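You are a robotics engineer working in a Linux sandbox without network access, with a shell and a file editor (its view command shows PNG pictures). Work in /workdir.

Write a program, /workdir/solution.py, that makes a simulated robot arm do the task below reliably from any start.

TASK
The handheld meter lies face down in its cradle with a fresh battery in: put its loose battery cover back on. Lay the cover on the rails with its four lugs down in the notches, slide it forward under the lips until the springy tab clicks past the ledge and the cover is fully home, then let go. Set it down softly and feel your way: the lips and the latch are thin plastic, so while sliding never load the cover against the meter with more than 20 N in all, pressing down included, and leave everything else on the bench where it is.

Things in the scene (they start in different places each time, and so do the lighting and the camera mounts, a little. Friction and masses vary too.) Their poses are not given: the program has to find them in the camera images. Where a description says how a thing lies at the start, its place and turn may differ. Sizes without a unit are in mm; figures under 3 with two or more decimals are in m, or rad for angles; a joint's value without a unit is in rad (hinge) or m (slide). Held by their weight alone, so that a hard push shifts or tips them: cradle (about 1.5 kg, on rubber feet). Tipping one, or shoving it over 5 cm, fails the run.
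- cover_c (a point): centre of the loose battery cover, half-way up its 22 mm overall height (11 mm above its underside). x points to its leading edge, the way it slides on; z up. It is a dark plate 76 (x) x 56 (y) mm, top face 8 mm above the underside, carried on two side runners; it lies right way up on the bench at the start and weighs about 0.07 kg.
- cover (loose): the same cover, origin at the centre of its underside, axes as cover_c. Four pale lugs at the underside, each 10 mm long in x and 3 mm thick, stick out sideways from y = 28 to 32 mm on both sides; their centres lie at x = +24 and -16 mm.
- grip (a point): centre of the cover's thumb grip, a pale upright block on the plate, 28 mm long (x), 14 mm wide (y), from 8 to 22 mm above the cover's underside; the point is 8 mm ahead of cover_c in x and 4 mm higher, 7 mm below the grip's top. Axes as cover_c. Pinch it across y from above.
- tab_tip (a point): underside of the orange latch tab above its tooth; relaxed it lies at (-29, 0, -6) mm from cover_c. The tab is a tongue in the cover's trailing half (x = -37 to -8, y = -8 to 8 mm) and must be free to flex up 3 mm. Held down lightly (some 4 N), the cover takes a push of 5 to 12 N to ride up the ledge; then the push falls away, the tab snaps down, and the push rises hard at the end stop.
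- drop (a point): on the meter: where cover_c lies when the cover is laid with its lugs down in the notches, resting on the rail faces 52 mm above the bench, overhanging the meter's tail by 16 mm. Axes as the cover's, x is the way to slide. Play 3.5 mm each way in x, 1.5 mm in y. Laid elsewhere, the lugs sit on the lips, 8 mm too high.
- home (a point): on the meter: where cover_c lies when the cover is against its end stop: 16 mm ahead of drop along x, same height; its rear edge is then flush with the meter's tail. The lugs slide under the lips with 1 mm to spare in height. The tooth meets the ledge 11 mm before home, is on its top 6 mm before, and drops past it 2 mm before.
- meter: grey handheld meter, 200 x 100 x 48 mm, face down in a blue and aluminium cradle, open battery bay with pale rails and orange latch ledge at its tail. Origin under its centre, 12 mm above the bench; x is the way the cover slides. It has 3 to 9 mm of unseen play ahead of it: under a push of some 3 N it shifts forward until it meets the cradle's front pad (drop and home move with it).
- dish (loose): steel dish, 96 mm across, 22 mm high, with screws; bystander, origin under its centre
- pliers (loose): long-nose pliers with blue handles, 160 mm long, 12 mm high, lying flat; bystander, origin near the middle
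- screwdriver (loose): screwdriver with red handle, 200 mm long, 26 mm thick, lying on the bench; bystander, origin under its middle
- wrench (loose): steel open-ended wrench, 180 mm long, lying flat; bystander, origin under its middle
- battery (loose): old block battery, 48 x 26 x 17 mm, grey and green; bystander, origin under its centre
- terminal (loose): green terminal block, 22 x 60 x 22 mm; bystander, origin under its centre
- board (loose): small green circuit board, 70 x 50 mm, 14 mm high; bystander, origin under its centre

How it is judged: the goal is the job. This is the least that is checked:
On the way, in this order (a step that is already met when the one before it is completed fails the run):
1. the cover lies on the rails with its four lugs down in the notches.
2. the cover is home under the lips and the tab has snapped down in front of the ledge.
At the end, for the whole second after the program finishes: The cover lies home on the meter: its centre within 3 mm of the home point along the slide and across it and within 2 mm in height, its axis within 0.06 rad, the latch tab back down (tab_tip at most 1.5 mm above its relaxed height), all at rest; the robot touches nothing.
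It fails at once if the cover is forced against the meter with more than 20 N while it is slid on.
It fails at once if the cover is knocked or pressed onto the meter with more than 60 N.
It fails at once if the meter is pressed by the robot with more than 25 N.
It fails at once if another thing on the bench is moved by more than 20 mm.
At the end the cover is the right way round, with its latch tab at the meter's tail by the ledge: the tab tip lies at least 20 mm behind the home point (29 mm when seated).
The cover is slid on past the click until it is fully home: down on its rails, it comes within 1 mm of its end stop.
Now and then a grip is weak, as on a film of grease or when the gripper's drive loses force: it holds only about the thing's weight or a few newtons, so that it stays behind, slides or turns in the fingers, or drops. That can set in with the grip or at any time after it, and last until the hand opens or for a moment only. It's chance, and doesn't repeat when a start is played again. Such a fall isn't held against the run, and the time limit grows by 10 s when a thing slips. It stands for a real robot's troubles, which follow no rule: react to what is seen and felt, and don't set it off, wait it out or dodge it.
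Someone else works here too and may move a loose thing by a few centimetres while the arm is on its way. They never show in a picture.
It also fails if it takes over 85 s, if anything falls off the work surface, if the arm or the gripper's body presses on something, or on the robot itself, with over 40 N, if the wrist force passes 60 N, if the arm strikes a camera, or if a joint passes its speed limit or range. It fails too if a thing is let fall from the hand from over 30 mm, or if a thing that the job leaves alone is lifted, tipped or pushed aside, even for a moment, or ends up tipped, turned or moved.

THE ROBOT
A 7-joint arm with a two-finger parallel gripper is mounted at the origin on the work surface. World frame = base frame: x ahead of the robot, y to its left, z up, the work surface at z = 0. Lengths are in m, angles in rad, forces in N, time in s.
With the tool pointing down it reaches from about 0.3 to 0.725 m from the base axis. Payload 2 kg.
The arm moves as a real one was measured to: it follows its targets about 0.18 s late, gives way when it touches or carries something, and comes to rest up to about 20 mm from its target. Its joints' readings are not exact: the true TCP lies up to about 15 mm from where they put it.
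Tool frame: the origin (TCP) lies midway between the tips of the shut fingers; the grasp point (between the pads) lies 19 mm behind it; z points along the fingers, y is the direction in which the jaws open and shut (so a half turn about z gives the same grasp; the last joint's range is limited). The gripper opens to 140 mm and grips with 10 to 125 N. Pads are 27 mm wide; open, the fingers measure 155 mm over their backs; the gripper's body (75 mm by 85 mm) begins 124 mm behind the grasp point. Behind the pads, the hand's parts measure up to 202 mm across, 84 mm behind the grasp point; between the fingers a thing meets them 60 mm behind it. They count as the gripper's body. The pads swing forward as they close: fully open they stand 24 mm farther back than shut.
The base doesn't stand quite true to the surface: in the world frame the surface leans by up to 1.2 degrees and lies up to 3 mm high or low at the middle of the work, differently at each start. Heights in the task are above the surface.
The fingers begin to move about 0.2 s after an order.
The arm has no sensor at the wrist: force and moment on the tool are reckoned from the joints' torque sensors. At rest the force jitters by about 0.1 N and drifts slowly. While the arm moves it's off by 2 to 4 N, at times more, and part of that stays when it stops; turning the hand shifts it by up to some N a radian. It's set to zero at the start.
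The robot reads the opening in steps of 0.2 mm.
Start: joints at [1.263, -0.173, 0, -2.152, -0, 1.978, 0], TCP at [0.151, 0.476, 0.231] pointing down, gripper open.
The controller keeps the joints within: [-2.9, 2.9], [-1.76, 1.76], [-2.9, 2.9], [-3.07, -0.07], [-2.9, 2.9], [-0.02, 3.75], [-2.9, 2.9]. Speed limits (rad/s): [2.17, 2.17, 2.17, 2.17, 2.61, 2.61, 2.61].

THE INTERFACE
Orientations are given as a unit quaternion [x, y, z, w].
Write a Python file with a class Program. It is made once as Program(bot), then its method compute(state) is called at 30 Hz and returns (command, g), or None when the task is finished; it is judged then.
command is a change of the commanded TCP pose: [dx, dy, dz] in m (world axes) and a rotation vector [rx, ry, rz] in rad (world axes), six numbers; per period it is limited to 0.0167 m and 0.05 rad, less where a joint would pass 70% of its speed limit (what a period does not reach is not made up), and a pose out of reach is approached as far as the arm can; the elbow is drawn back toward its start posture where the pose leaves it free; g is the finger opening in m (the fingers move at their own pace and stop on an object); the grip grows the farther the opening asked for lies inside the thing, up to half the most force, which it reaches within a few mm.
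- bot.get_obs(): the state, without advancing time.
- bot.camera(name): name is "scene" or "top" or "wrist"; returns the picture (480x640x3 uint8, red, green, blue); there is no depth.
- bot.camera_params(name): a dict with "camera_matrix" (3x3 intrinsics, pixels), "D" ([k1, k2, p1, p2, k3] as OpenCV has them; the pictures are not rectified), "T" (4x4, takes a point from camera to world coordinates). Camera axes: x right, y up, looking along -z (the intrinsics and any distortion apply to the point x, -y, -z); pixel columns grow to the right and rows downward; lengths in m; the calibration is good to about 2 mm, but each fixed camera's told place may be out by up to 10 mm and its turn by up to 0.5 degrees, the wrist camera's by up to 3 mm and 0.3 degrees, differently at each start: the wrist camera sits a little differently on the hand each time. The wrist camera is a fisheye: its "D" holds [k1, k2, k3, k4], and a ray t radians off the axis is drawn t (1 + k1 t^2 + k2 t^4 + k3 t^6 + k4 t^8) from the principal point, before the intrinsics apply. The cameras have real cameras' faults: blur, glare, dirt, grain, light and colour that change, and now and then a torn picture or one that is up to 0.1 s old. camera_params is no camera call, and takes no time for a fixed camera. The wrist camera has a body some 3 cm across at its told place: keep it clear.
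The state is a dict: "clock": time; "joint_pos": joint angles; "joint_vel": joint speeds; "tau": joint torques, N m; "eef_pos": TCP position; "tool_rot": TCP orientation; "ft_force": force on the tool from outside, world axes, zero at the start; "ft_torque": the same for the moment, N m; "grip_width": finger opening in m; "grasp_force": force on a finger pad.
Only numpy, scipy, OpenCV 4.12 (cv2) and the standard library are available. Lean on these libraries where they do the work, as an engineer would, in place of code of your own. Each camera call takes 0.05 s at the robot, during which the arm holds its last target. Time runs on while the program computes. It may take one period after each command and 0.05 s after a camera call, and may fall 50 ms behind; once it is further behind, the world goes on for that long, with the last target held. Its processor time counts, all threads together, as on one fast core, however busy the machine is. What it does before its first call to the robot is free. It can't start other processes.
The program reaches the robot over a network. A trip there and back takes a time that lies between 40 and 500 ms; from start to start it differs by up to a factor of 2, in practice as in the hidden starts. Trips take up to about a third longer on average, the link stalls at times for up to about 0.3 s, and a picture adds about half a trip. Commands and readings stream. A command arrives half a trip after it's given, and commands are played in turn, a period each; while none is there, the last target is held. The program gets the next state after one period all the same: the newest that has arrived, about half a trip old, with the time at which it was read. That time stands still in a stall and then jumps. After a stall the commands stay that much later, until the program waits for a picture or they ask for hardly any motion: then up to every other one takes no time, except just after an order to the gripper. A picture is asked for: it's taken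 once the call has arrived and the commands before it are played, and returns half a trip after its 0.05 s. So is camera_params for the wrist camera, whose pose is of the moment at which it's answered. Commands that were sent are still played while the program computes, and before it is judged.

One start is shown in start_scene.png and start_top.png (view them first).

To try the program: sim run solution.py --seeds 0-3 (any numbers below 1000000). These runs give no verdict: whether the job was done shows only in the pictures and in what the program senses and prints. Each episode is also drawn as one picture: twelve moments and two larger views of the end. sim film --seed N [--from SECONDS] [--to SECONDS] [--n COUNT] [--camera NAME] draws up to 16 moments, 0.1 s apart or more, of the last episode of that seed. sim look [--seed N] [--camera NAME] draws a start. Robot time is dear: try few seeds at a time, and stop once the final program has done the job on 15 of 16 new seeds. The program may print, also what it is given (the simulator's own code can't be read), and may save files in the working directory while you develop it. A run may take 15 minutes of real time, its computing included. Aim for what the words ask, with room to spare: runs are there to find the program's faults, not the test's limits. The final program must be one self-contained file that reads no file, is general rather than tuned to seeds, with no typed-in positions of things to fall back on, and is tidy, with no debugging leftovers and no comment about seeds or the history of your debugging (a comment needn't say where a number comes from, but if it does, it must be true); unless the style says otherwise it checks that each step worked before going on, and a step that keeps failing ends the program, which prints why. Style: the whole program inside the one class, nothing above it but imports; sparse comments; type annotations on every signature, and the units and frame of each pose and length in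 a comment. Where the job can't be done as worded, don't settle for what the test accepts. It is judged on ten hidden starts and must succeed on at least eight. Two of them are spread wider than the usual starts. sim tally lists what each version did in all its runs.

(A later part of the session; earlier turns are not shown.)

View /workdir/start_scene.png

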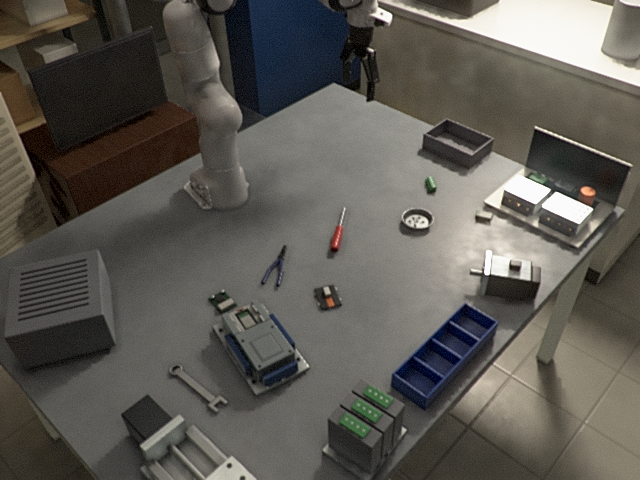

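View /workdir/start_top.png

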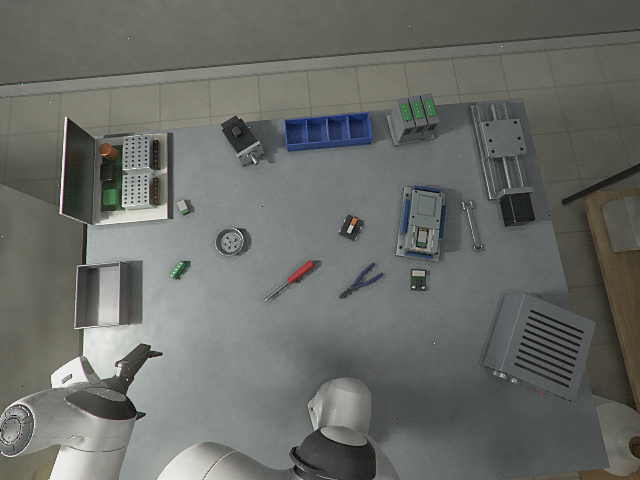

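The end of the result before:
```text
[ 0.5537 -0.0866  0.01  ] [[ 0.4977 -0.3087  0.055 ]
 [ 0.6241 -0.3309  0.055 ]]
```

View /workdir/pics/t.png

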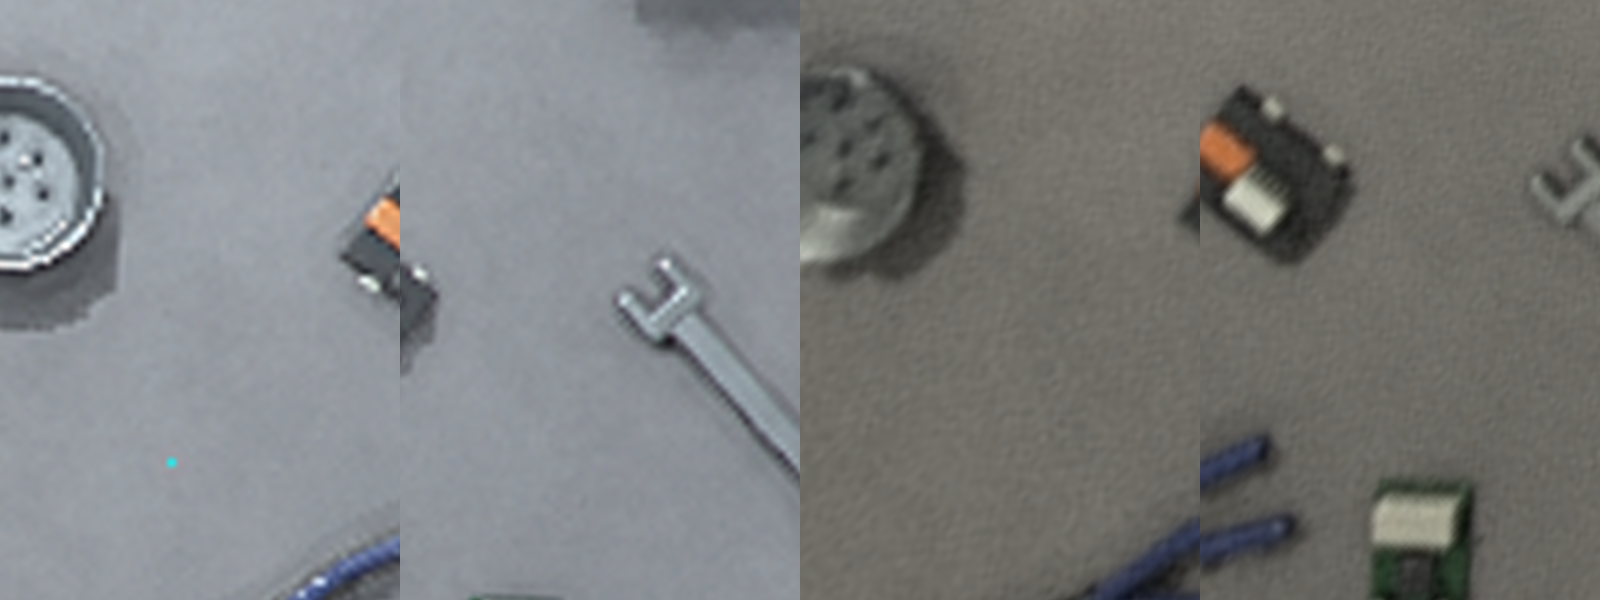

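```bash
cd /workdir; python3 -c "
import sys; sys.path.insert(0,'dev')
from common import *
fs=sorted(glob.glob('data/p0*'))
for f in fs: print(pickle.load(open(f,'rb'))['top_p']['T'][:3,3])
d=pickle.load(open(fs[0],'rb'));e=pickle.load(open(fs[1],'rb'))
c=back([(385,218)],d['top_p'],0,.01)[0];m=back([(227,266),(216,232)],d['top_p'],0,.055);print(c,m)
a=ortho(d['top'],d['top_p'],0,c,0,.01,.15,.1,.0005);b=ortho(d['top'],d['top_p'],0,m.mean(0),0,.055,.15,.1,.0005)
save('pics/t.png',np.hstack([a[:480],b[60:540],e['top']]))
"
```

View /workdir/pics/t.png

```text
[0.2774 0.0108 1.2081]
[ 0.2803 -0.0158  1.1888]
[ 0.5801 -0.203   0.01  ] [[0.4328 0.3173 0.055 ]
 [0.5451 0.3547 0.055 ]]
```

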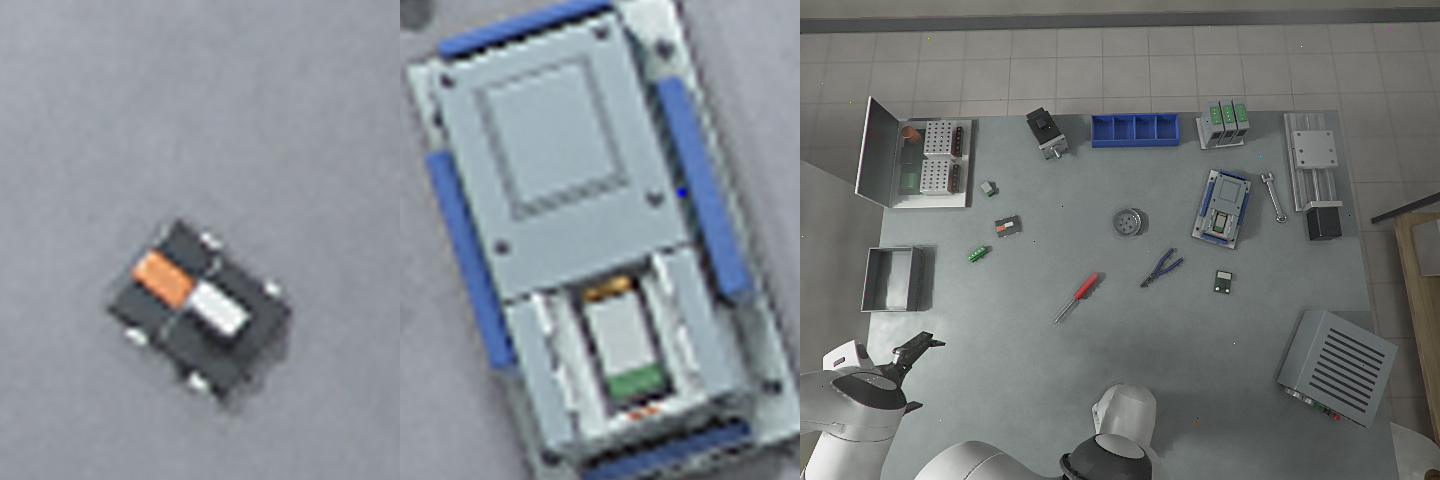

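```bash
cd /workdir; cat > dev/probe1.py <<'E'
import numpy as np, pickle, time
from scipy.spatial.transform import Rotation as R
def down(yaw): return R.from_euler('z',yaw)*R.from_euler('x',np.pi)
class Program:
    def __init__(self, bot):
        self.bot=bot; self.gen=None; self.log=[]; self.shots=[]; self.g=0.14; self.tag=''
    def compute(self, s):
        self.s=s
        if self.gen is None:
            self.p=s['eef_pos'].copy(); self.r=R.from_quat(s['tool_rot']); self.gen=self.run()
        self.log.append(dict(s,cp=self.p.copy(),cr=self.r.as_quat(),tag=self.tag,g=self.g))
        try: c=next(self.gen)
        except StopIteration:
            pickle.dump((self.log,self.shots),open('data/p1.pkl','wb')); return None
        self.p=self.p+c[:3]; self.r=R.from_rotvec(c[3:])*self.r
        return c,self.g
    def move(self,p,r=None,v=0.3,T=None):
        d=np.array(p)-self.p; w=np.zeros(3) if r is None else (r*self.r.inv()).as_rotvec()
        n=int(30*(T or max(1.5*np.linalg.norm(d)/v,1.5*np.linalg.norm(w)/1.2,.2)))
        u=np.linspace(0,1,n+1); u=u*u*(3-2*u) if T is None else u
        for k in np.diff(u): yield np.r_[d,w]*k
    def wait(self,t):
        for i in range(int(t*30)): yield np.zeros(6)
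    def shot(self,name):
        im=self.bot.camera('wrist'); p=self.bot.camera_params('wrist'); self.shots.append((name,im,p,self.bot.get_obs()))
        print(name,self.s['eef_pos']-self.p,(R.from_quat(self.s['tool_rot'])*self.r.inv()).as_rotvec())
    def run(self):
        b=np.array([.433,.317,0]); y=.32; ex=np.array([np.cos(y),np.sin(y),0]); ey=np.array([-ex[1],ex[0],0]); ez=np.array([0,0,1.])
        self.tag='views'
        for k,(dx,dy,z,dyaw) in enumerate([(0,0,.16,0),(0,0,.085,0),(.07,0,.085,0),(.06,.07,.085,0),(.06,-.07,.085,0),(.16,0,.085,0),(-.06,0,.085,0),(0.03,0,.085,1.3),(0.03,0,.085,-1.3)]):
            yield from self.move(b+dx*ex+dy*ey+z*ez,down(y+dyaw)); yield from self.wait(.6); self.shot(f'm{k}')
        yield from self.move([.58,-.203,.13],down(-2.35)); yield from self.wait(.6); self.shot('c0')
        self.g=.05
        yield from self.move([.58,-.203,.055]); yield from self.wait(.6); self.shot('c1')
        self.g=0
        yield from self.move([.45,.02,.1],down(0)); yield from self.move([.45,.02,.03]); yield from self.wait(1); self.shot('f')
        for ax in range(3):
            self.tag=f'ramp{ax}'
            d=np.eye(3)[ax]*.015
            yield from self.move(self.p+d,T=1.5); yield from self.wait(.6)
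            yield from self.move(self.p-d,T=1.5); yield from self.wait(.6)
        self.tag='press'
        f0=self.s['ft_force'].copy()
        for i in range(200):
            if self.s['ft_force'][2]-f0[2]>15: break
            yield np.array([0,0,-.01/30,0,0,0])
        yield from self.wait(.6)
        self.tag='side'
        yield from self.move(self.p+[.01,0,0],T=1); yield from self.wait(.5)
        self.tag='up'
        yield from self.move(self.p+[0,0,.03],T=2)
E
sim run dev/probe1.py --seeds 1
```

```text
seed 1: ran (50.76 s)
  peaks (forces smoothed over 0.04 s; joint_speed as a share of its limit): {'wrist_N': 19.95, 'joint_speed': 0.53}
  printed:
    m0 [-0.0054697  -0.00490293 -0.0028954 ] [-0.0059107   0.00037435  0.02203116]
    m1 [-0.00087941 -0.00403589 -0.00744758] [-0.0202003   0.00064318  0.01395325]
    m2 [ 0.00032726 -0.00325768 -0.00539677] [-0.0074528  -0.02331356 -0.01164503]
    m3 [-0.00426832  0.00179507 -0.0031207 ] [ 0.01055422 -0.01199611  0.0164145 ]
    m4 [ 0.00270005 -0.00028053 -0.00437943] [-0.01212607  0.00648155 -0.01342112]
    m5 [-0.00168054 -0.00035526 -0.00626511] [ 0.0027938  -0.01377981  0.02054251]
    m6 [-0.00160337  0.00256611 -0.0027459 ] [0.00191712 0.01763929 0.01359087]
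    m7 [-0.00481009  0.00222685 -0.00278517] [ 0.01596873 -0.00549918 -0.02358898]
    m8 [-0.00180286 -0.00262142 -0.00248285] [ 0.0006956  -0.01412176  0.02135909]
    c0 [-0.00382162  0.00169468 -0.00372315] [-0.00997125 -0.00512427  0.02105442]
    c1 [-0.00570323  0.00094678 -0.00845549] [-0.00646599  0.02218787  0.01983928]
    f [-0.00633322  0.00308722 -0.00502295] [ 0.0027729   0.01076941 -0.01949633]
seed 1 drawn, picture: /workdir/pics/film_3_1.png
1 run
```

```bash
cd /workdir; python3 -c "import matplotlib" ; cat >> dev/common.py <<'E'
def plot(series,name,w=1400,h=170):
    rows=[]
    cols=[(220,0,0),(0,150,0),(0,0,230),(0,0,0),(200,0,200),(0,170,170),(150,150,0)]
    for title,t,Y in series:
        Y=np.asarray(Y,float).reshape(len(t),-1); im=np.full((h,w,3),255,np.uint8)
        lo,hi=np.nanmin(Y),np.nanmax(Y); hi+=1e-9
        X=((t-t[0])/(t[-1]-t[0])*(w-70)+60)
        for v in np.linspace(lo,hi,5):
            y=int(h-12-(v-lo)/(hi-lo)*(h-24)); cv2.line(im,(60,y),(w,y),(220,220,220)); cv2.putText(im,f'{v:.1f}',(2,y+4),0,.4,(0,0,0))
        for s in range(int(t[0])+1,int(t[-1])+1):
            x=int((s-t[0])/(t[-1]-t[0])*(w-70)+60); cv2.line(im,(x,0),(x,h),(230,230,230)); cv2.putText(im,str(s),(x,h-2),0,.35,(0,0,0))
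        for k in range(Y.shape[1]):
            cv2.polylines(im,[np.c_[X,h-12-(Y[:,k]-lo)/(hi-lo)*(h-24)].astype(np.int32)],False,cols[k%7],1,cv2.LINE_AA)
        cv2.putText(im,title,(70,14),0,.5,(0,0,0)); rows.append(im)
    save(name,np.vstack(rows))
E
python3 -c "
import sys; sys.path.insert(0,'dev')
from common import *
log,sh=pickle.load(open('data/p1.pkl','rb'))
save('pics/t.png',np.vstack([np.hstack([sh[i][1] for i in r]) for r in [(0,1,2),(9,10,11)]]))
L=[l for l in log if l['tag'] not in('','views')]
A=lambda k:np.array([l[k] for l in L])
t=A('clock');p0=A('cp')[0]
rot=(R.from_quat(A('tool_rot'))*R.from_quat(A('cr')).inv()).as_rotvec()
plot([('x',t,np.c_[A('cp')[:,0]-p0[0],A('eef_pos')[:,0]-p0[0]]*1e3),('y',t,np.c_[A('cp')[:,1]-p0[1],A('eef_pos')[:,1]-p0[1]]*1e3),('z',t,np.c_[A('cp')[:,2],A('eef_pos')[:,2]]*1e3),('rot mrad',t,rot*1e3),('F',t,A('ft_force')),('M',t,A('ft_torque'))],'pics/t2.png')
"
```

View /workdir/pics/t.png

View /workdir/pics/t2.png

```text
Traceback (most recent call last):
  File "<string>", line 1, in <module>
    import matplotlib
ModuleNotFoundError: No module named 'matplotlib'
```

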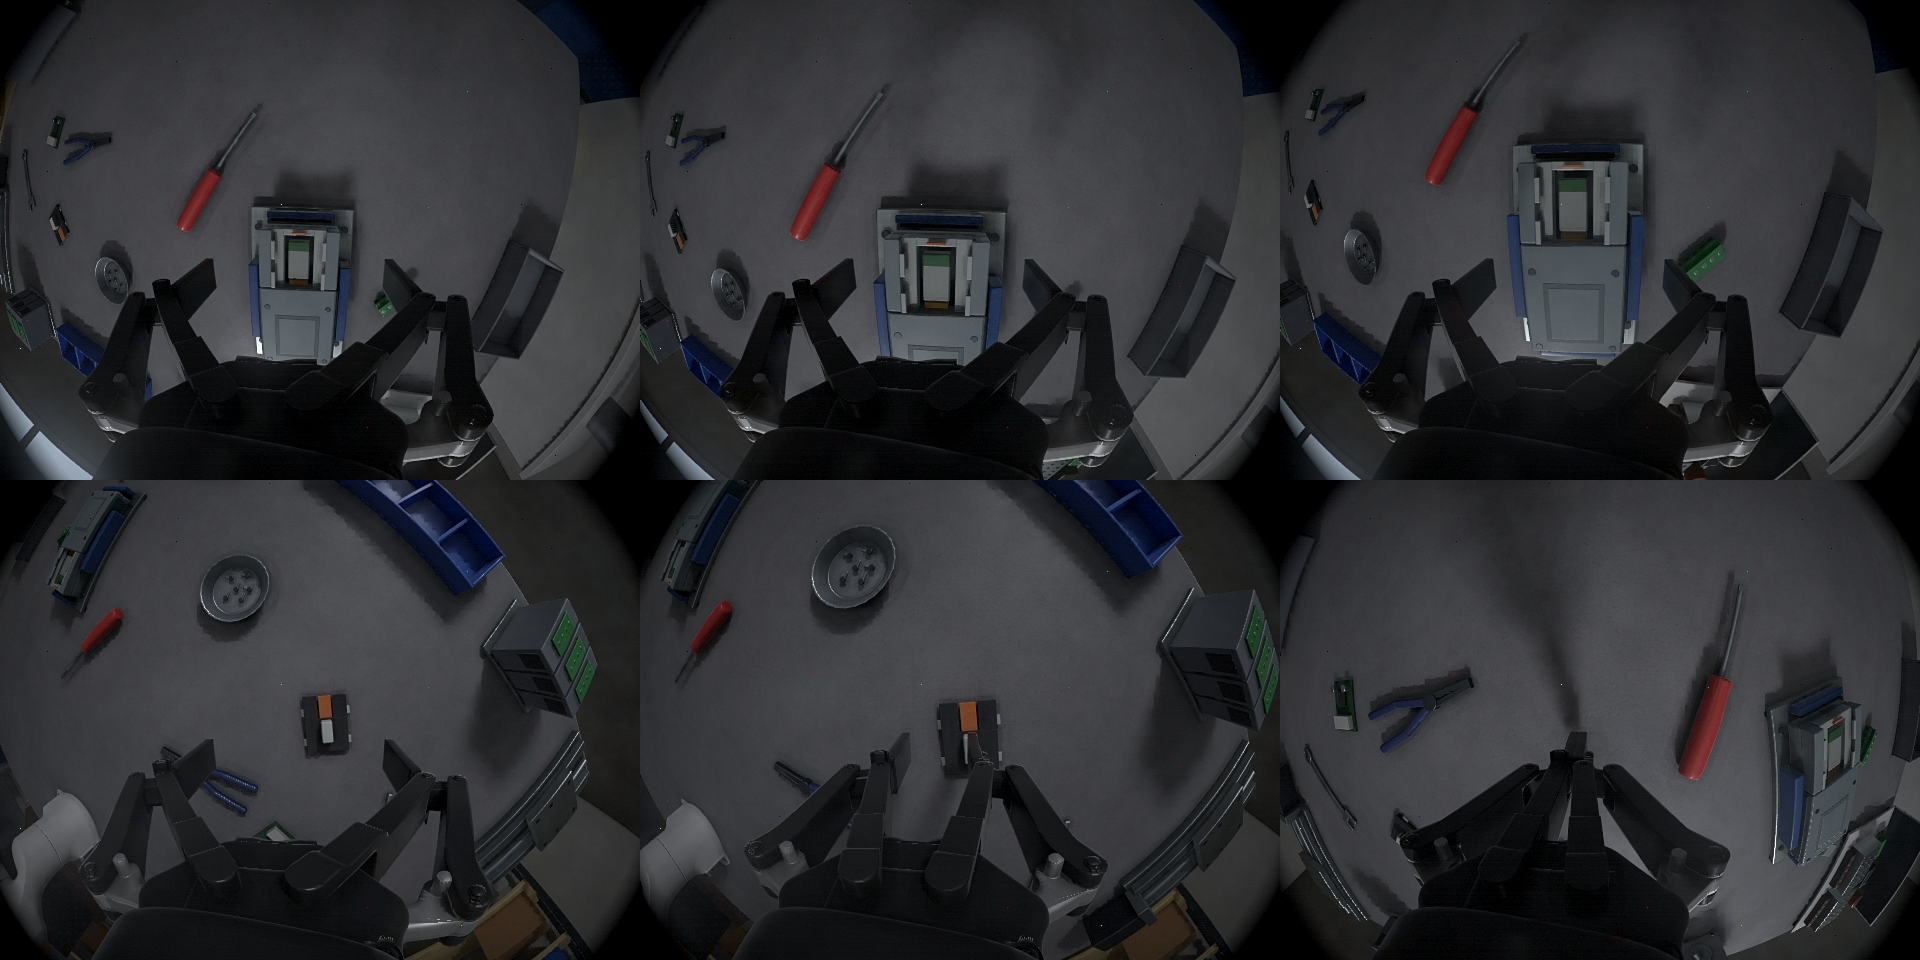

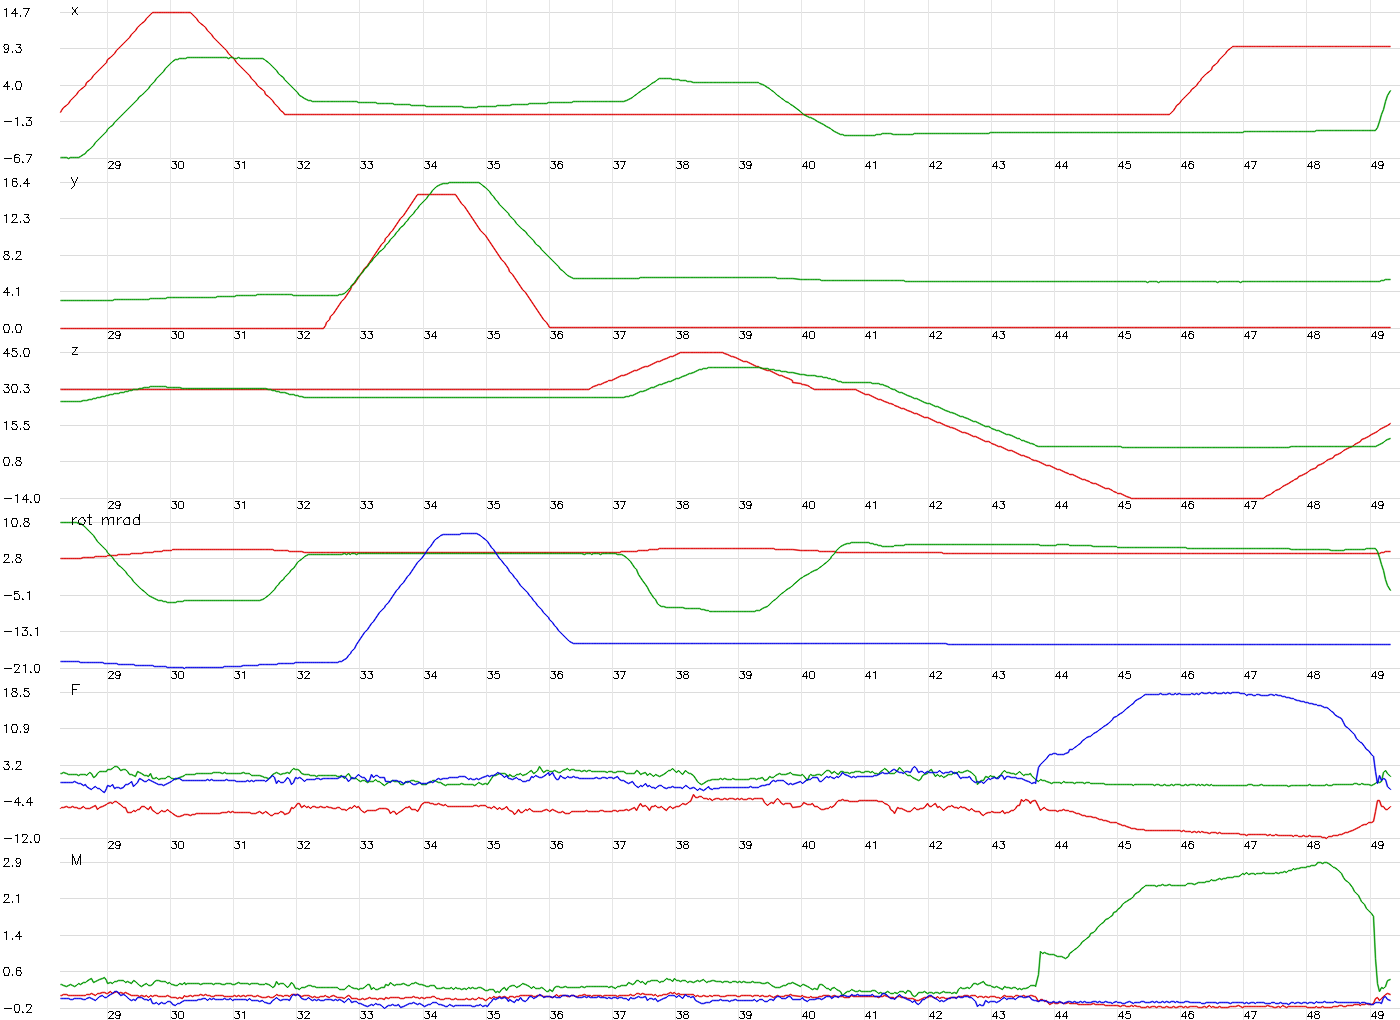

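```bash
cd /workdir; python3 -c "
import sys; sys.path.insert(0,'dev')
from common import *
log,sh=pickle.load(open('data/p1.pkl','rb'))
g=lambda im:np.clip((im/255.)**.8*255*1.5,0,255).astype(np.uint8)
c=np.array([.433,.317])+.045*np.array([np.cos(.32),np.sin(.32)])
save('pics/t.png',np.hstack([g(ortho(sh[i][1],sh[i][2],1,c,.32,.06,.13,.08,.00025)) for i in (2,3,4)]))
save('pics/t2.png',np.hstack([g(ortho(sh[i][1],sh[i][2],1,c,.32,.06,.13,.08,.00025)) for i in (1,5,7)]))
for s in sh: print(s[0],s[3]['joint_pos'],s[3]['ft_force'])
for s in sh[:3]:
  T=np.eye(4);T[:3,:3]=R.from_quat(s[3]['tool_rot']).as_matrix();T[:3,3]=s[3]['eef_pos'];print(np.linalg.inv(T)@s[2]['T'])
"
```

View /workdir/pics/t.png

View /workdir/pics/t2.png

```text
m0 [ 0.8346 -0.0193 -0.2008 -2.1716 -0.0106  2.1491  0.2986] [-4.8436  0.3623 -0.9821]
m1 [ 0.7784  0.1107 -0.1454 -2.2309  0.0026  2.3295  0.2986] [-3.7358  2.1578 -1.5344]
m2 [ 0.7085  0.2703 -0.1121 -2.006   0.0183  2.2897  0.2792] [-3.5974 -0.1492  1.5917]
m3 [ 0.7568  0.2997 -0.0465 -1.9563  0.0183  2.2716  0.3682] [-6.5242  1.5898 -0.695 ]
m4 [ 0.576   0.232  -0.0917 -2.0548  0.0183  2.2743  0.166 ] [-2.0314 -0.7663  1.5556]
m5 [ 0.5976  0.5205 -0.0404 -1.616   0.0182  2.1501  0.2127] [-3.9815  0.3938  0.4788]
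m6 [ 0.6567 -0.0397  0.0131 -2.4101  0.0183  2.3578  0.3232] [-2.729  -0.9125 -0.4234]
m7 [ 0.6195  0.1599 -0.0002 -2.1568  0.0134  2.3305 -0.9871] [ 1.1317  2.7616 -1.6782]
m8 [ 0.7229  0.1608 -0.1068 -2.1554  0.0134  2.3273  1.5678] [-8.5071  5.9285  0.4989]
c0 [-0.0745  0.2475 -0.2765 -1.9203  0.0808  2.165   1.944 ] [-3.7848  8.7878 -0.0656]
c1 [-0.1588  0.3664 -0.1852 -1.9531  0.0808  2.2961  1.9456] [-3.0368 10.1632 -0.0905]
f [-0.0171 -0.0143  0.0676 -2.5666  0.0079  2.5417  0.0634] [-5.7339  1.6524 -0.5033]
[[ 0.0005 -0.9759 -0.218  -0.073 ]
 [-1.     -0.0006  0.0002 -0.0137]
 [-0.0003  0.218  -0.9759 -0.2241]
 [ 0.      0.      0.      1.    ]]
[[ 0.0006 -0.9759 -0.218  -0.0729]
 [-1.     -0.0006  0.0002 -0.0137]
 [-0.0003  0.218  -0.9759 -0.2241]
 [ 0.      0.      0.      1.    ]]
[[ 0.0005 -0.9759 -0.218  -0.073 ]
 [-1.     -0.0006  0.0002 -0.0137]
 [-0.0003  0.218  -0.9759 -0.2241]
 [ 0.      0.      0.      1.    ]]
```

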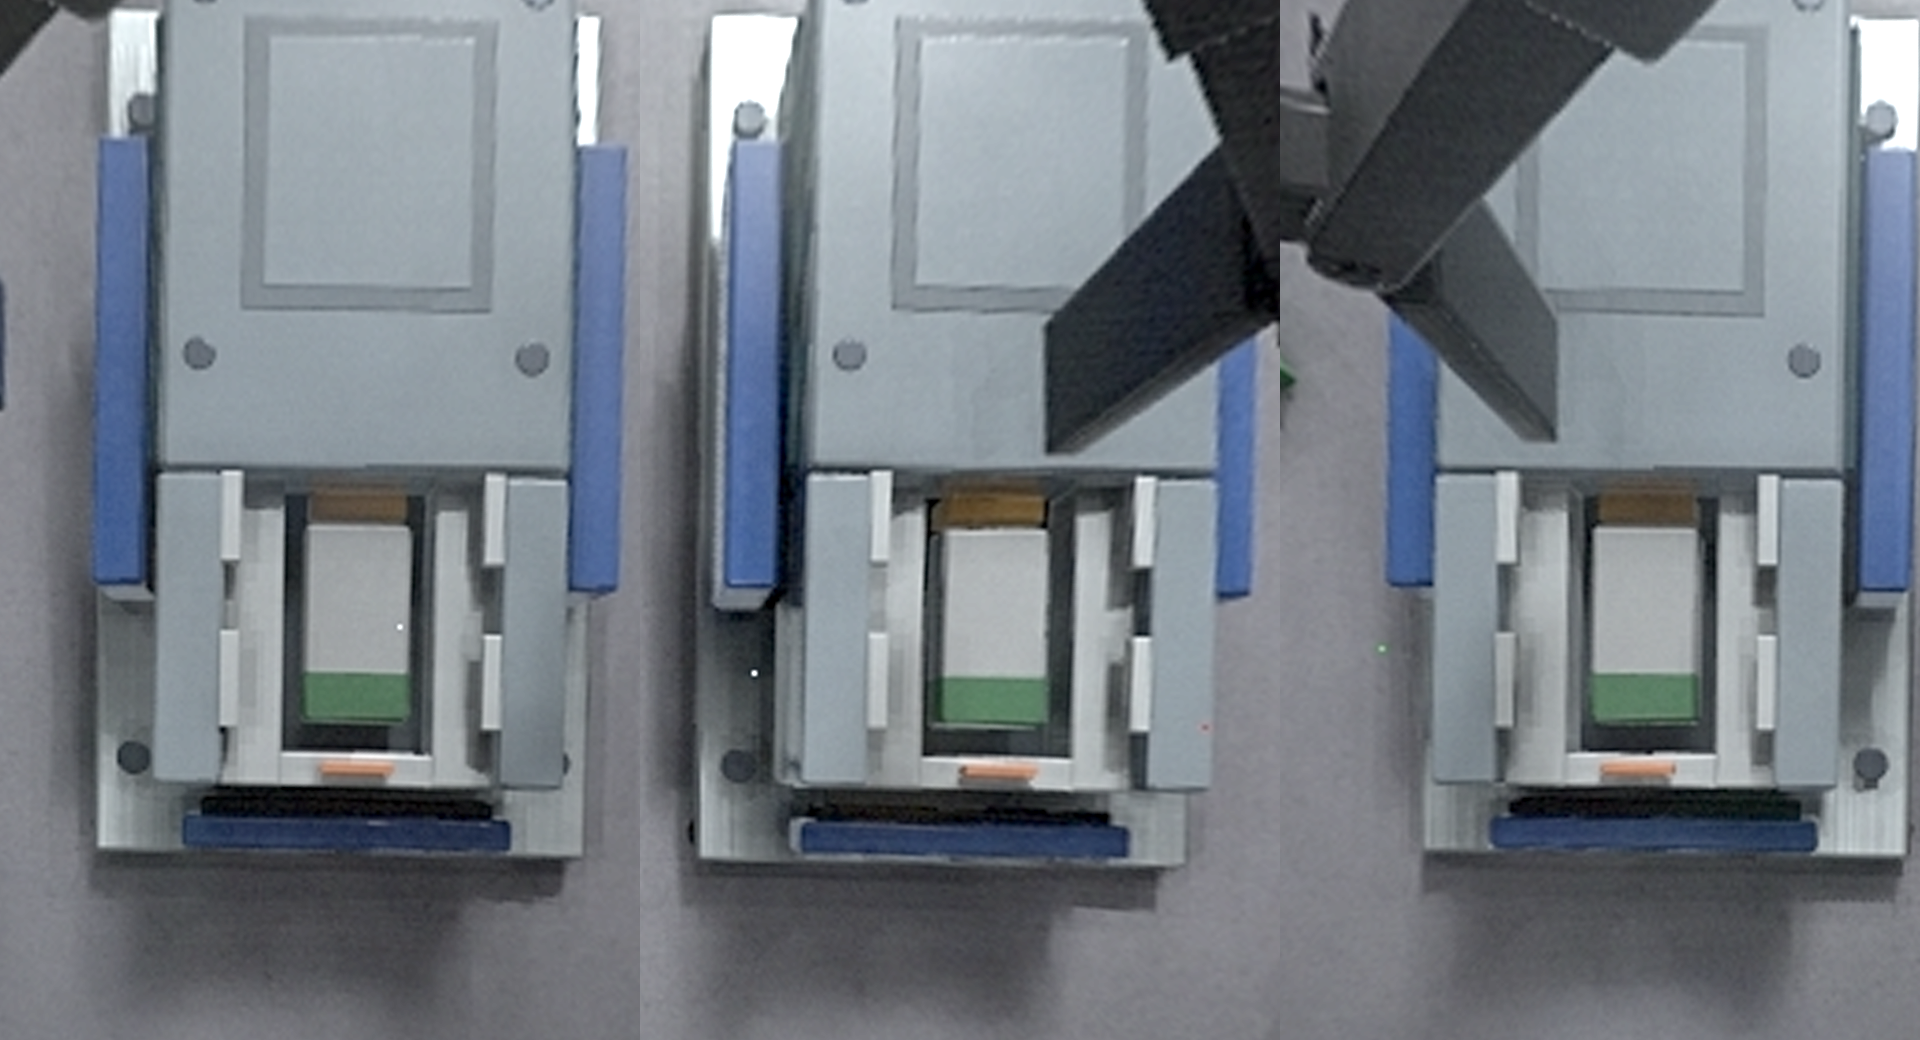

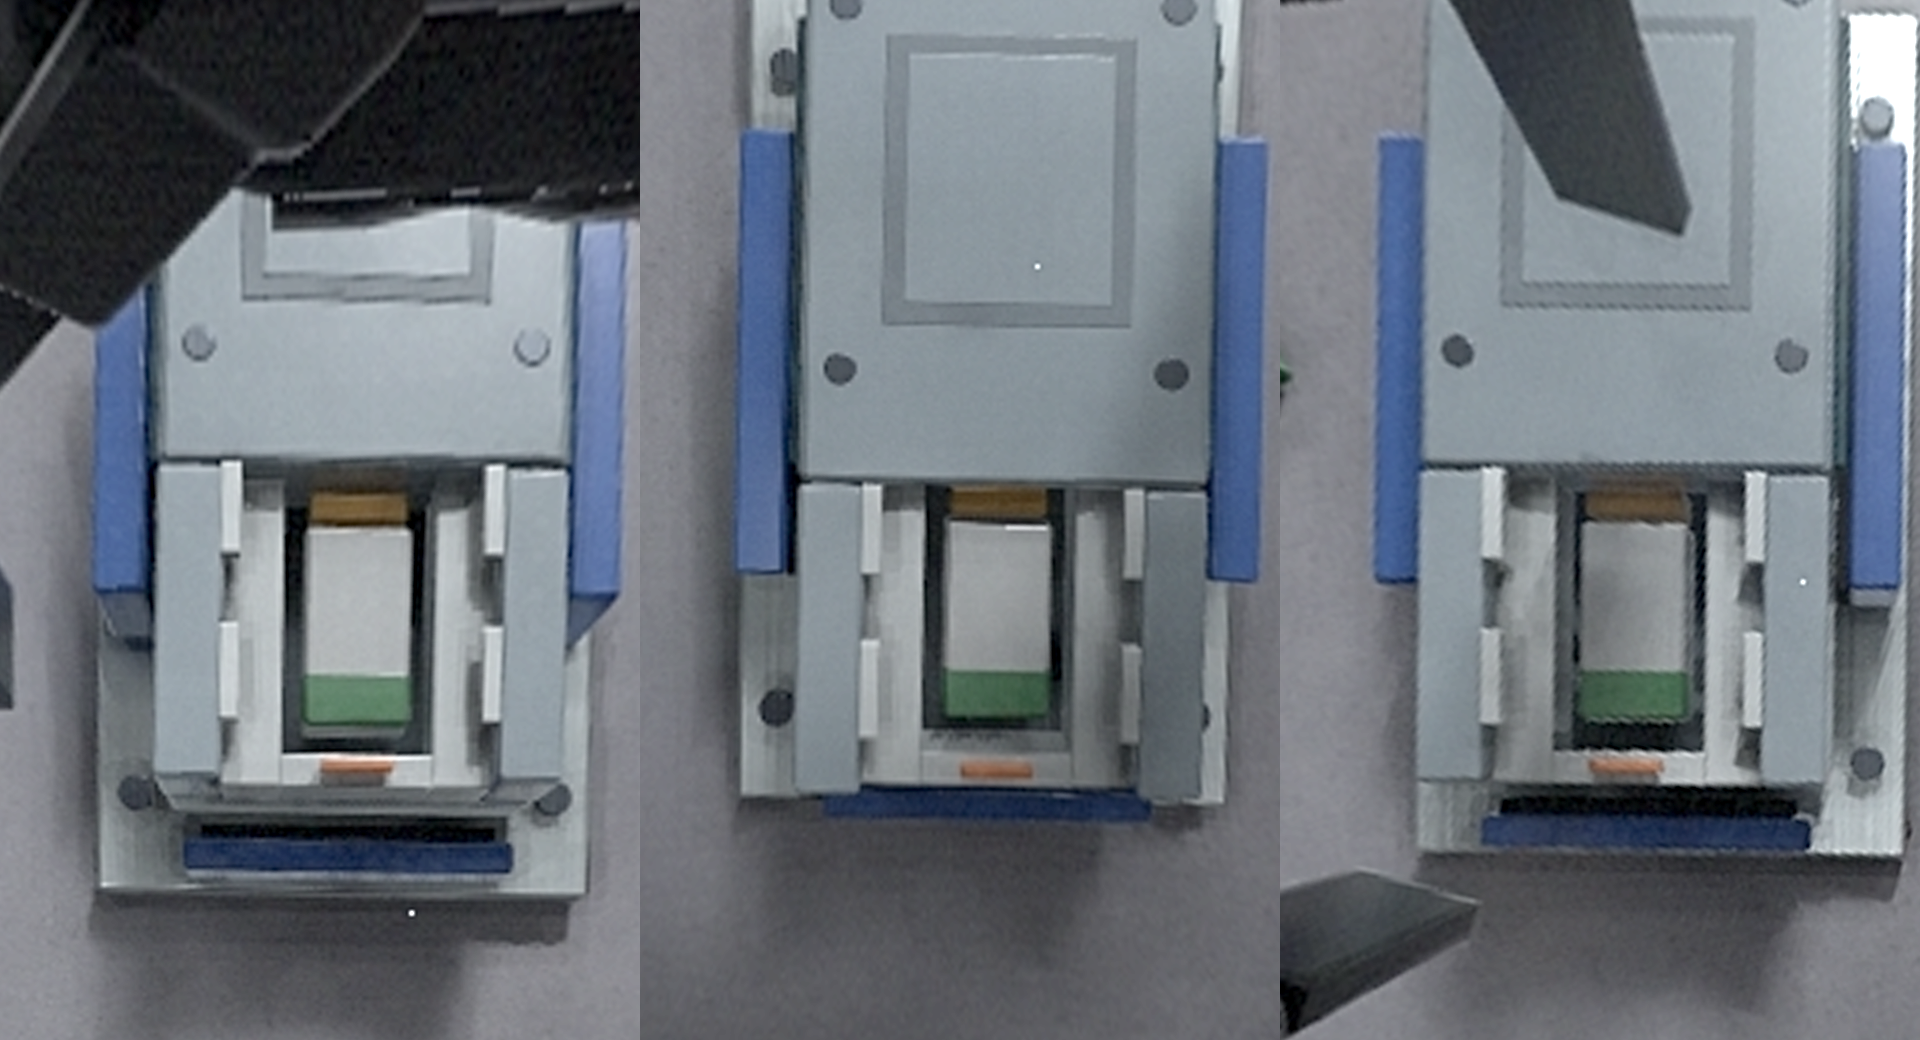

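```bash
cd /workdir; cat >> dev/common.py <<'E'
DH=[(0,.333,0),(0,0,-np.pi/2),(0,.316,np.pi/2),(.0825,0,np.pi/2),(-.0825,.384,-np.pi/2),(0,0,np.pi/2),(.088,0,np.pi/2)]
def frames(q):
    T=np.eye(4);out=[]
    for (a,d,al),t in zip(DH,q):
        ca,sa,c,s=np.cos(al),np.sin(al),np.cos(t),np.sin(t)
        T=T@np.array([[c,-s,0,a],[s*ca,c*ca,-sa,-sa*d],[s*sa,c*sa,ca,ca*d],[0,0,0,1]]);out.append(T)
    return out
def pose(p,q):
    T=np.eye(4);T[:3,:3]=R.from_quat(q).as_matrix();T[:3,3]=p;return T
def jac(q,p):
    F=frames(q);z=np.array([f[:3,2] for f in F]);o=np.array([f[:3,3] for f in F])
    return np.vstack([np.cross(z,p-o).T,z.T])
E
python3 -c "
import sys; sys.path.insert(0,'dev')
from common import *
log,sh=pickle.load(open('data/p1.pkl','rb'))
for l in log[::300]: print((np.linalg.inv(frames(l['joint_pos'])[-1])@pose(l['eef_pos'],l['tool_rot']))[:3].ravel())
A=lambda k:np.array([l[k] for l in log])
t=A('clock');q=A('joint_pos')
E=[]
for l in log:
  e=np.r_[l['cp']-l['eef_pos'],(R.from_quat(l['cr'])*R.from_quat(l['tool_rot']).inv()).as_rotvec()]
  J=jac(l['joint_pos'],l['eef_pos']); E.append(np.linalg.pinv(J)@e)
E=np.array(E)
m=t>26.5
plot([('q3,q5',t,q[:,[2,4]]*1e3),('q 1357',t[m],(q[m]-q[m][-1])[:,[0,2,4,6]]*1e3),('e1357',t[m],np.clip(E[m][:,[0,2,4,6]]*1e3,-40,40)),('q246',t[m],(q[m]-q[m][-1])[:,[1,3,5]]*1e3),('e246',t[m],np.clip(E[m][:,[1,3,5]]*1e3,-50,50)),('dt',t[1:],np.clip(np.diff(t),0,.2)*1e3)],'pics/t2.png')
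for s in sh:
  i=np.searchsorted(t,s[3]['clock'])-1; print(s[0],E[i]*1e3, np.sign(q[i]-q[i-25]))
"
```

View /workdir/pics/t2.png

```text
[ 1.      0.      0.      0.     -0.      1.     -0.     -0.     -0.      0.      1.      0.3509]
[ 1.      0.     -0.     -0.     -0.      1.     -0.     -0.      0.      0.      1.      0.3509]
[ 1.     -0.     -0.     -0.      0.      1.      0.      0.      0.     -0.      1.      0.3509]
[ 1.      0.     -0.     -0.     -0.      1.     -0.     -0.      0.      0.      1.      0.3509]
[ 1.      0.     -0.     -0.     -0.      1.     -0.     -0.      0.      0.      1.      0.3509]
m0 [-0.9048 14.785  -0.9351 24.472   9.4266 -6.2895 14.8762] [-1.  1. -1.  1.  1.  1.  1.]
m1 [ -2.9277 -14.1456   0.0593   0.6139  18.9837  -2.2912  -2.1702] [-1.  1.  1. -1.  1.  1. -1.]
m2 [-11.0003   7.9993   6.4483  31.9685  24.4243 -38.7653 -31.9861] [-1.  1.  1.  1.  1. -1. -1.]
m3 [ -3.1226  14.4198  -4.1847  34.6344   1.5896 -36.2726   8.7784] [ 1.  1.  1.  1.  1. -1.  1.]
m4 [ -2.976  -22.1037   2.5029 -21.7265   6.6706  11.1964 -18.7136] [-1. -1. -1. -1. -1.  1. -1.]
m5 [ -1.854   10.7945  -1.8659  37.8508   6.7827 -40.3777  13.9808] [ 1.  1.  1.  1. -1. -1.  1.]
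m6 [ -0.7591 -16.3916   1.2626 -14.6851 -16.8012  11.263   25.9992] [ 1. -1.  1. -1. -1.  1.  1.]
m7 [ -1.9496  13.4769  -1.8794  30.8674 -12.9895 -31.3159 -18.274 ] [-1.  1.  1.  1. -1. -1. -1.]
m8 [ -1.5762  13.5815  -0.4249  29.4544  11.8475 -28.1016  11.6372] [ 1.  1. -1.  1.  1. -1.  1.]
c0 [ -5.657   15.8435  -1.1524  34.0213  13.5802 -27.7098   9.1074] [-1.  1.  1.  1.  1. -1.  1.]
c1 [ -4.7407 -13.4252   0.1769   0.2852  15.0368   4.6202   5.1782] [-1.  1.  1. -1.  1.  1.  1.]
f [ -2.8083  -3.9578  -3.0287   9.6254  -5.9365  -3.0243 -20.3787] [ 1.  1. -1. -1. -1.  1. -1.]
```

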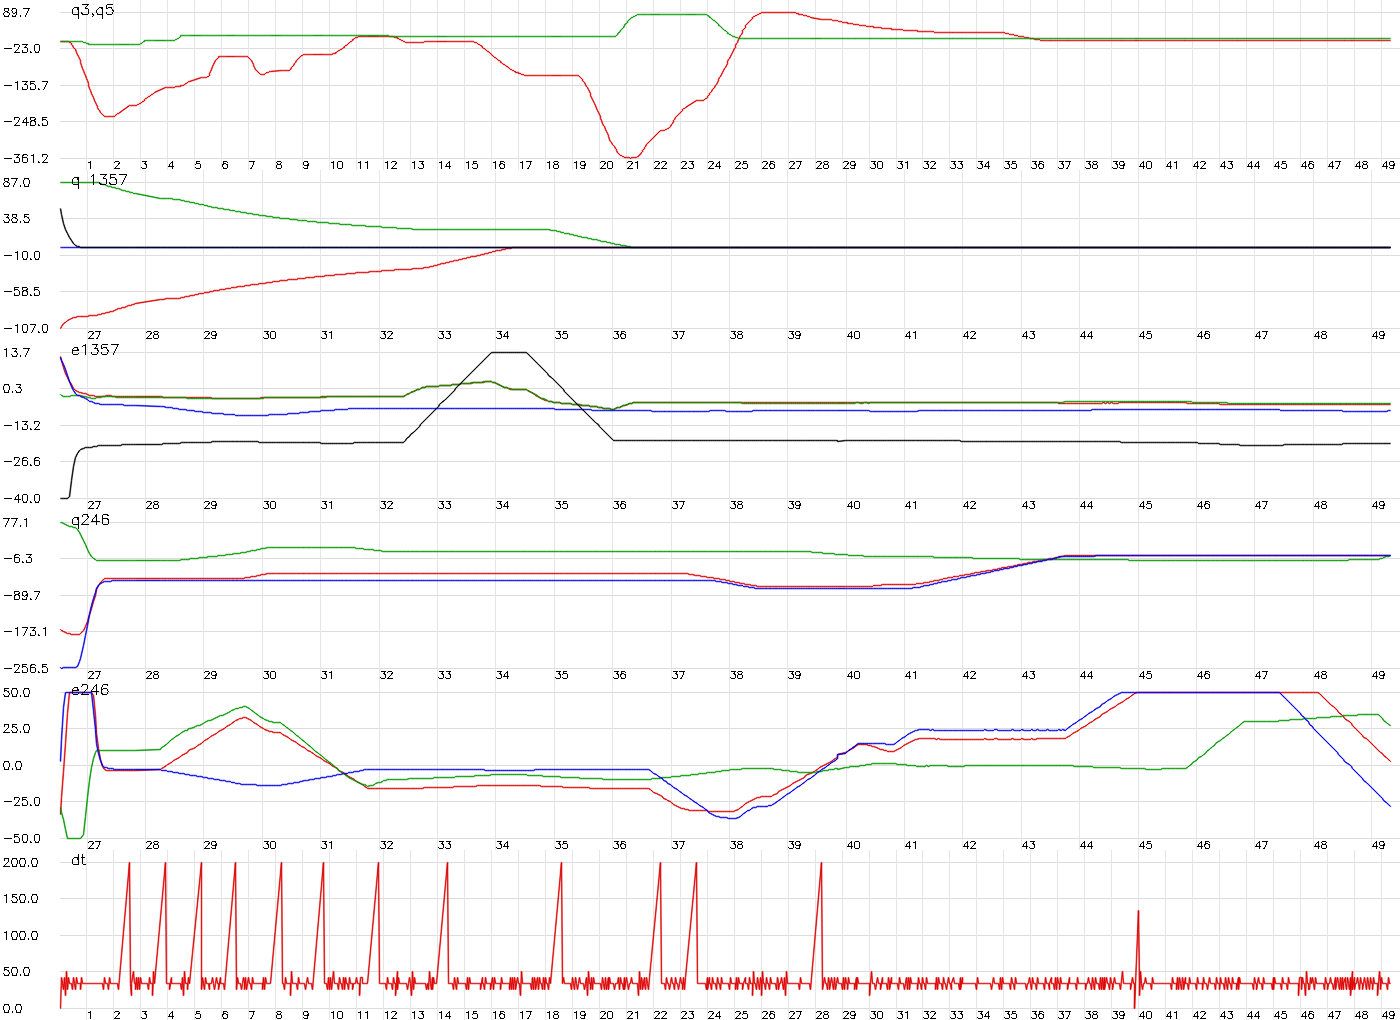

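```bash
cd /workdir; cat > dev/ident.py <<'E'
import sys; sys.path.insert(0,'dev')
from common import *
log,sh=pickle.load(open('data/p1.pkl','rb'))
A=lambda k:np.array([l[k] for l in log])
t=A('clock');q=A('joint_pos');qd=A('joint_vel')
def fk(q):
    T=frames(q)[-1].copy();T[:3,3]+=T[:3,2]*.3509;return T
qc=q[0].copy();QC=[]
for l in log:
    for it in range(2):
        T=fk(qc);J=jac(qc,T[:3,3]);Jp=np.linalg.pinv(J)
        qc=qc+Jp@np.r_[l['cp']-T[:3,3],(R.from_quat(l['cr'])*R.from_matrix(T[:3,:3]).inv()).as_rotvec()]
    z=np.zeros(7);z[2]=-qc[2]*.02
    qc=qc+(np.eye(7)-Jp@J)@z; QC.append(qc)
QC=np.array(QC);d=5
Kq=np.diag([40,30,50,25,35,25,10.]);Kx=np.diag([400,400,400,15,15,15.])
tau=[]
for i in range(len(t)):
    J=jac(q[i],log[i]['eef_pos']);tau.append((Kq+J.T@Kx@J)@(QC[max(i-d,0)]-q[i]))
tau=np.array(tau);m=t>27
plot([('q3',t,np.c_[q[:,2],QC[:,2]]*1e3)]+[(f'j{j+1} tau, vel*30',t[m],np.c_[np.clip(tau[m,j],-4,4),np.clip(qd[m,j]*30,-1,1)]) for j in range(7)],'pics/t2.png',h=140)
for s in sh:
  i=np.searchsorted(t,s[3]['clock'])-1; print(s[0],tau[i], np.sign(q[i]-q[i-25]))
E
python3 dev/ident.py
```

View /workdir/pics/t2.png

```text
m0 [-0.8392 -0.7551  0.5326  2.6609  0.6244  1.0314  0.4813] [-1.  1. -1.  1.  1.  1.  1.]
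m1 [ 0.0759 -2.5669  0.64    2.1439  1.1634  0.8138  0.1962] [-1.  1.  1. -1.  1.  1. -1.]
m2 [ 0.6375 -0.9989  0.7933  1.8814  1.2213 -0.7913 -0.4925] [-1.  1.  1.  1.  1. -1. -1.]
m3 [-0.9369 -0.2614 -2.2118  1.6213  0.0361 -0.731   0.3033] [ 1.  1.  1.  1.  1. -1.  1.]
m4 [ 1.0875 -1.6506 -0.1591 -0.0746  0.4835  0.2737 -0.4245] [-1. -1. -1. -1. -1.  1. -1.]
m5 [-0.2714 -1.3448 -1.0968  2.2423  0.6006 -0.7411  0.4201] [ 1.  1.  1.  1. -1. -1.  1.]
m6 [-0.1378 -1.1815 -1.5987  0.2018 -0.8668  0.5173  0.4779] [ 1. -1.  1. -1. -1.  1.  1.]
m7 [-1.1108 -0.2796 -0.3291  1.6389 -1.2246 -0.5001 -0.5257] [-1.  1.  1.  1. -1. -1. -1.]
m8 [ 0.0244 -0.2885 -0.3412  1.6524  0.8284 -0.3705  0.4336] [ 1.  1. -1.  1.  1. -1.  1.]
c0 [-0.1739 -0.5886 -1.2223  2.2105  0.8642 -0.1088  0.3867] [-1.  1.  1.  1.  1. -1.  1.]
c1 [ 0.7926 -3.3054 -1.5358  2.9392  1.4404  1.4271  0.2646] [-1.  1.  1. -1.  1.  1.  1.]
f [ 0.7357 -1.9603 -1.9146  2.6899 -0.6685  1.1317 -0.4926] [ 1.  1. -1. -1. -1.  1. -1.]
```

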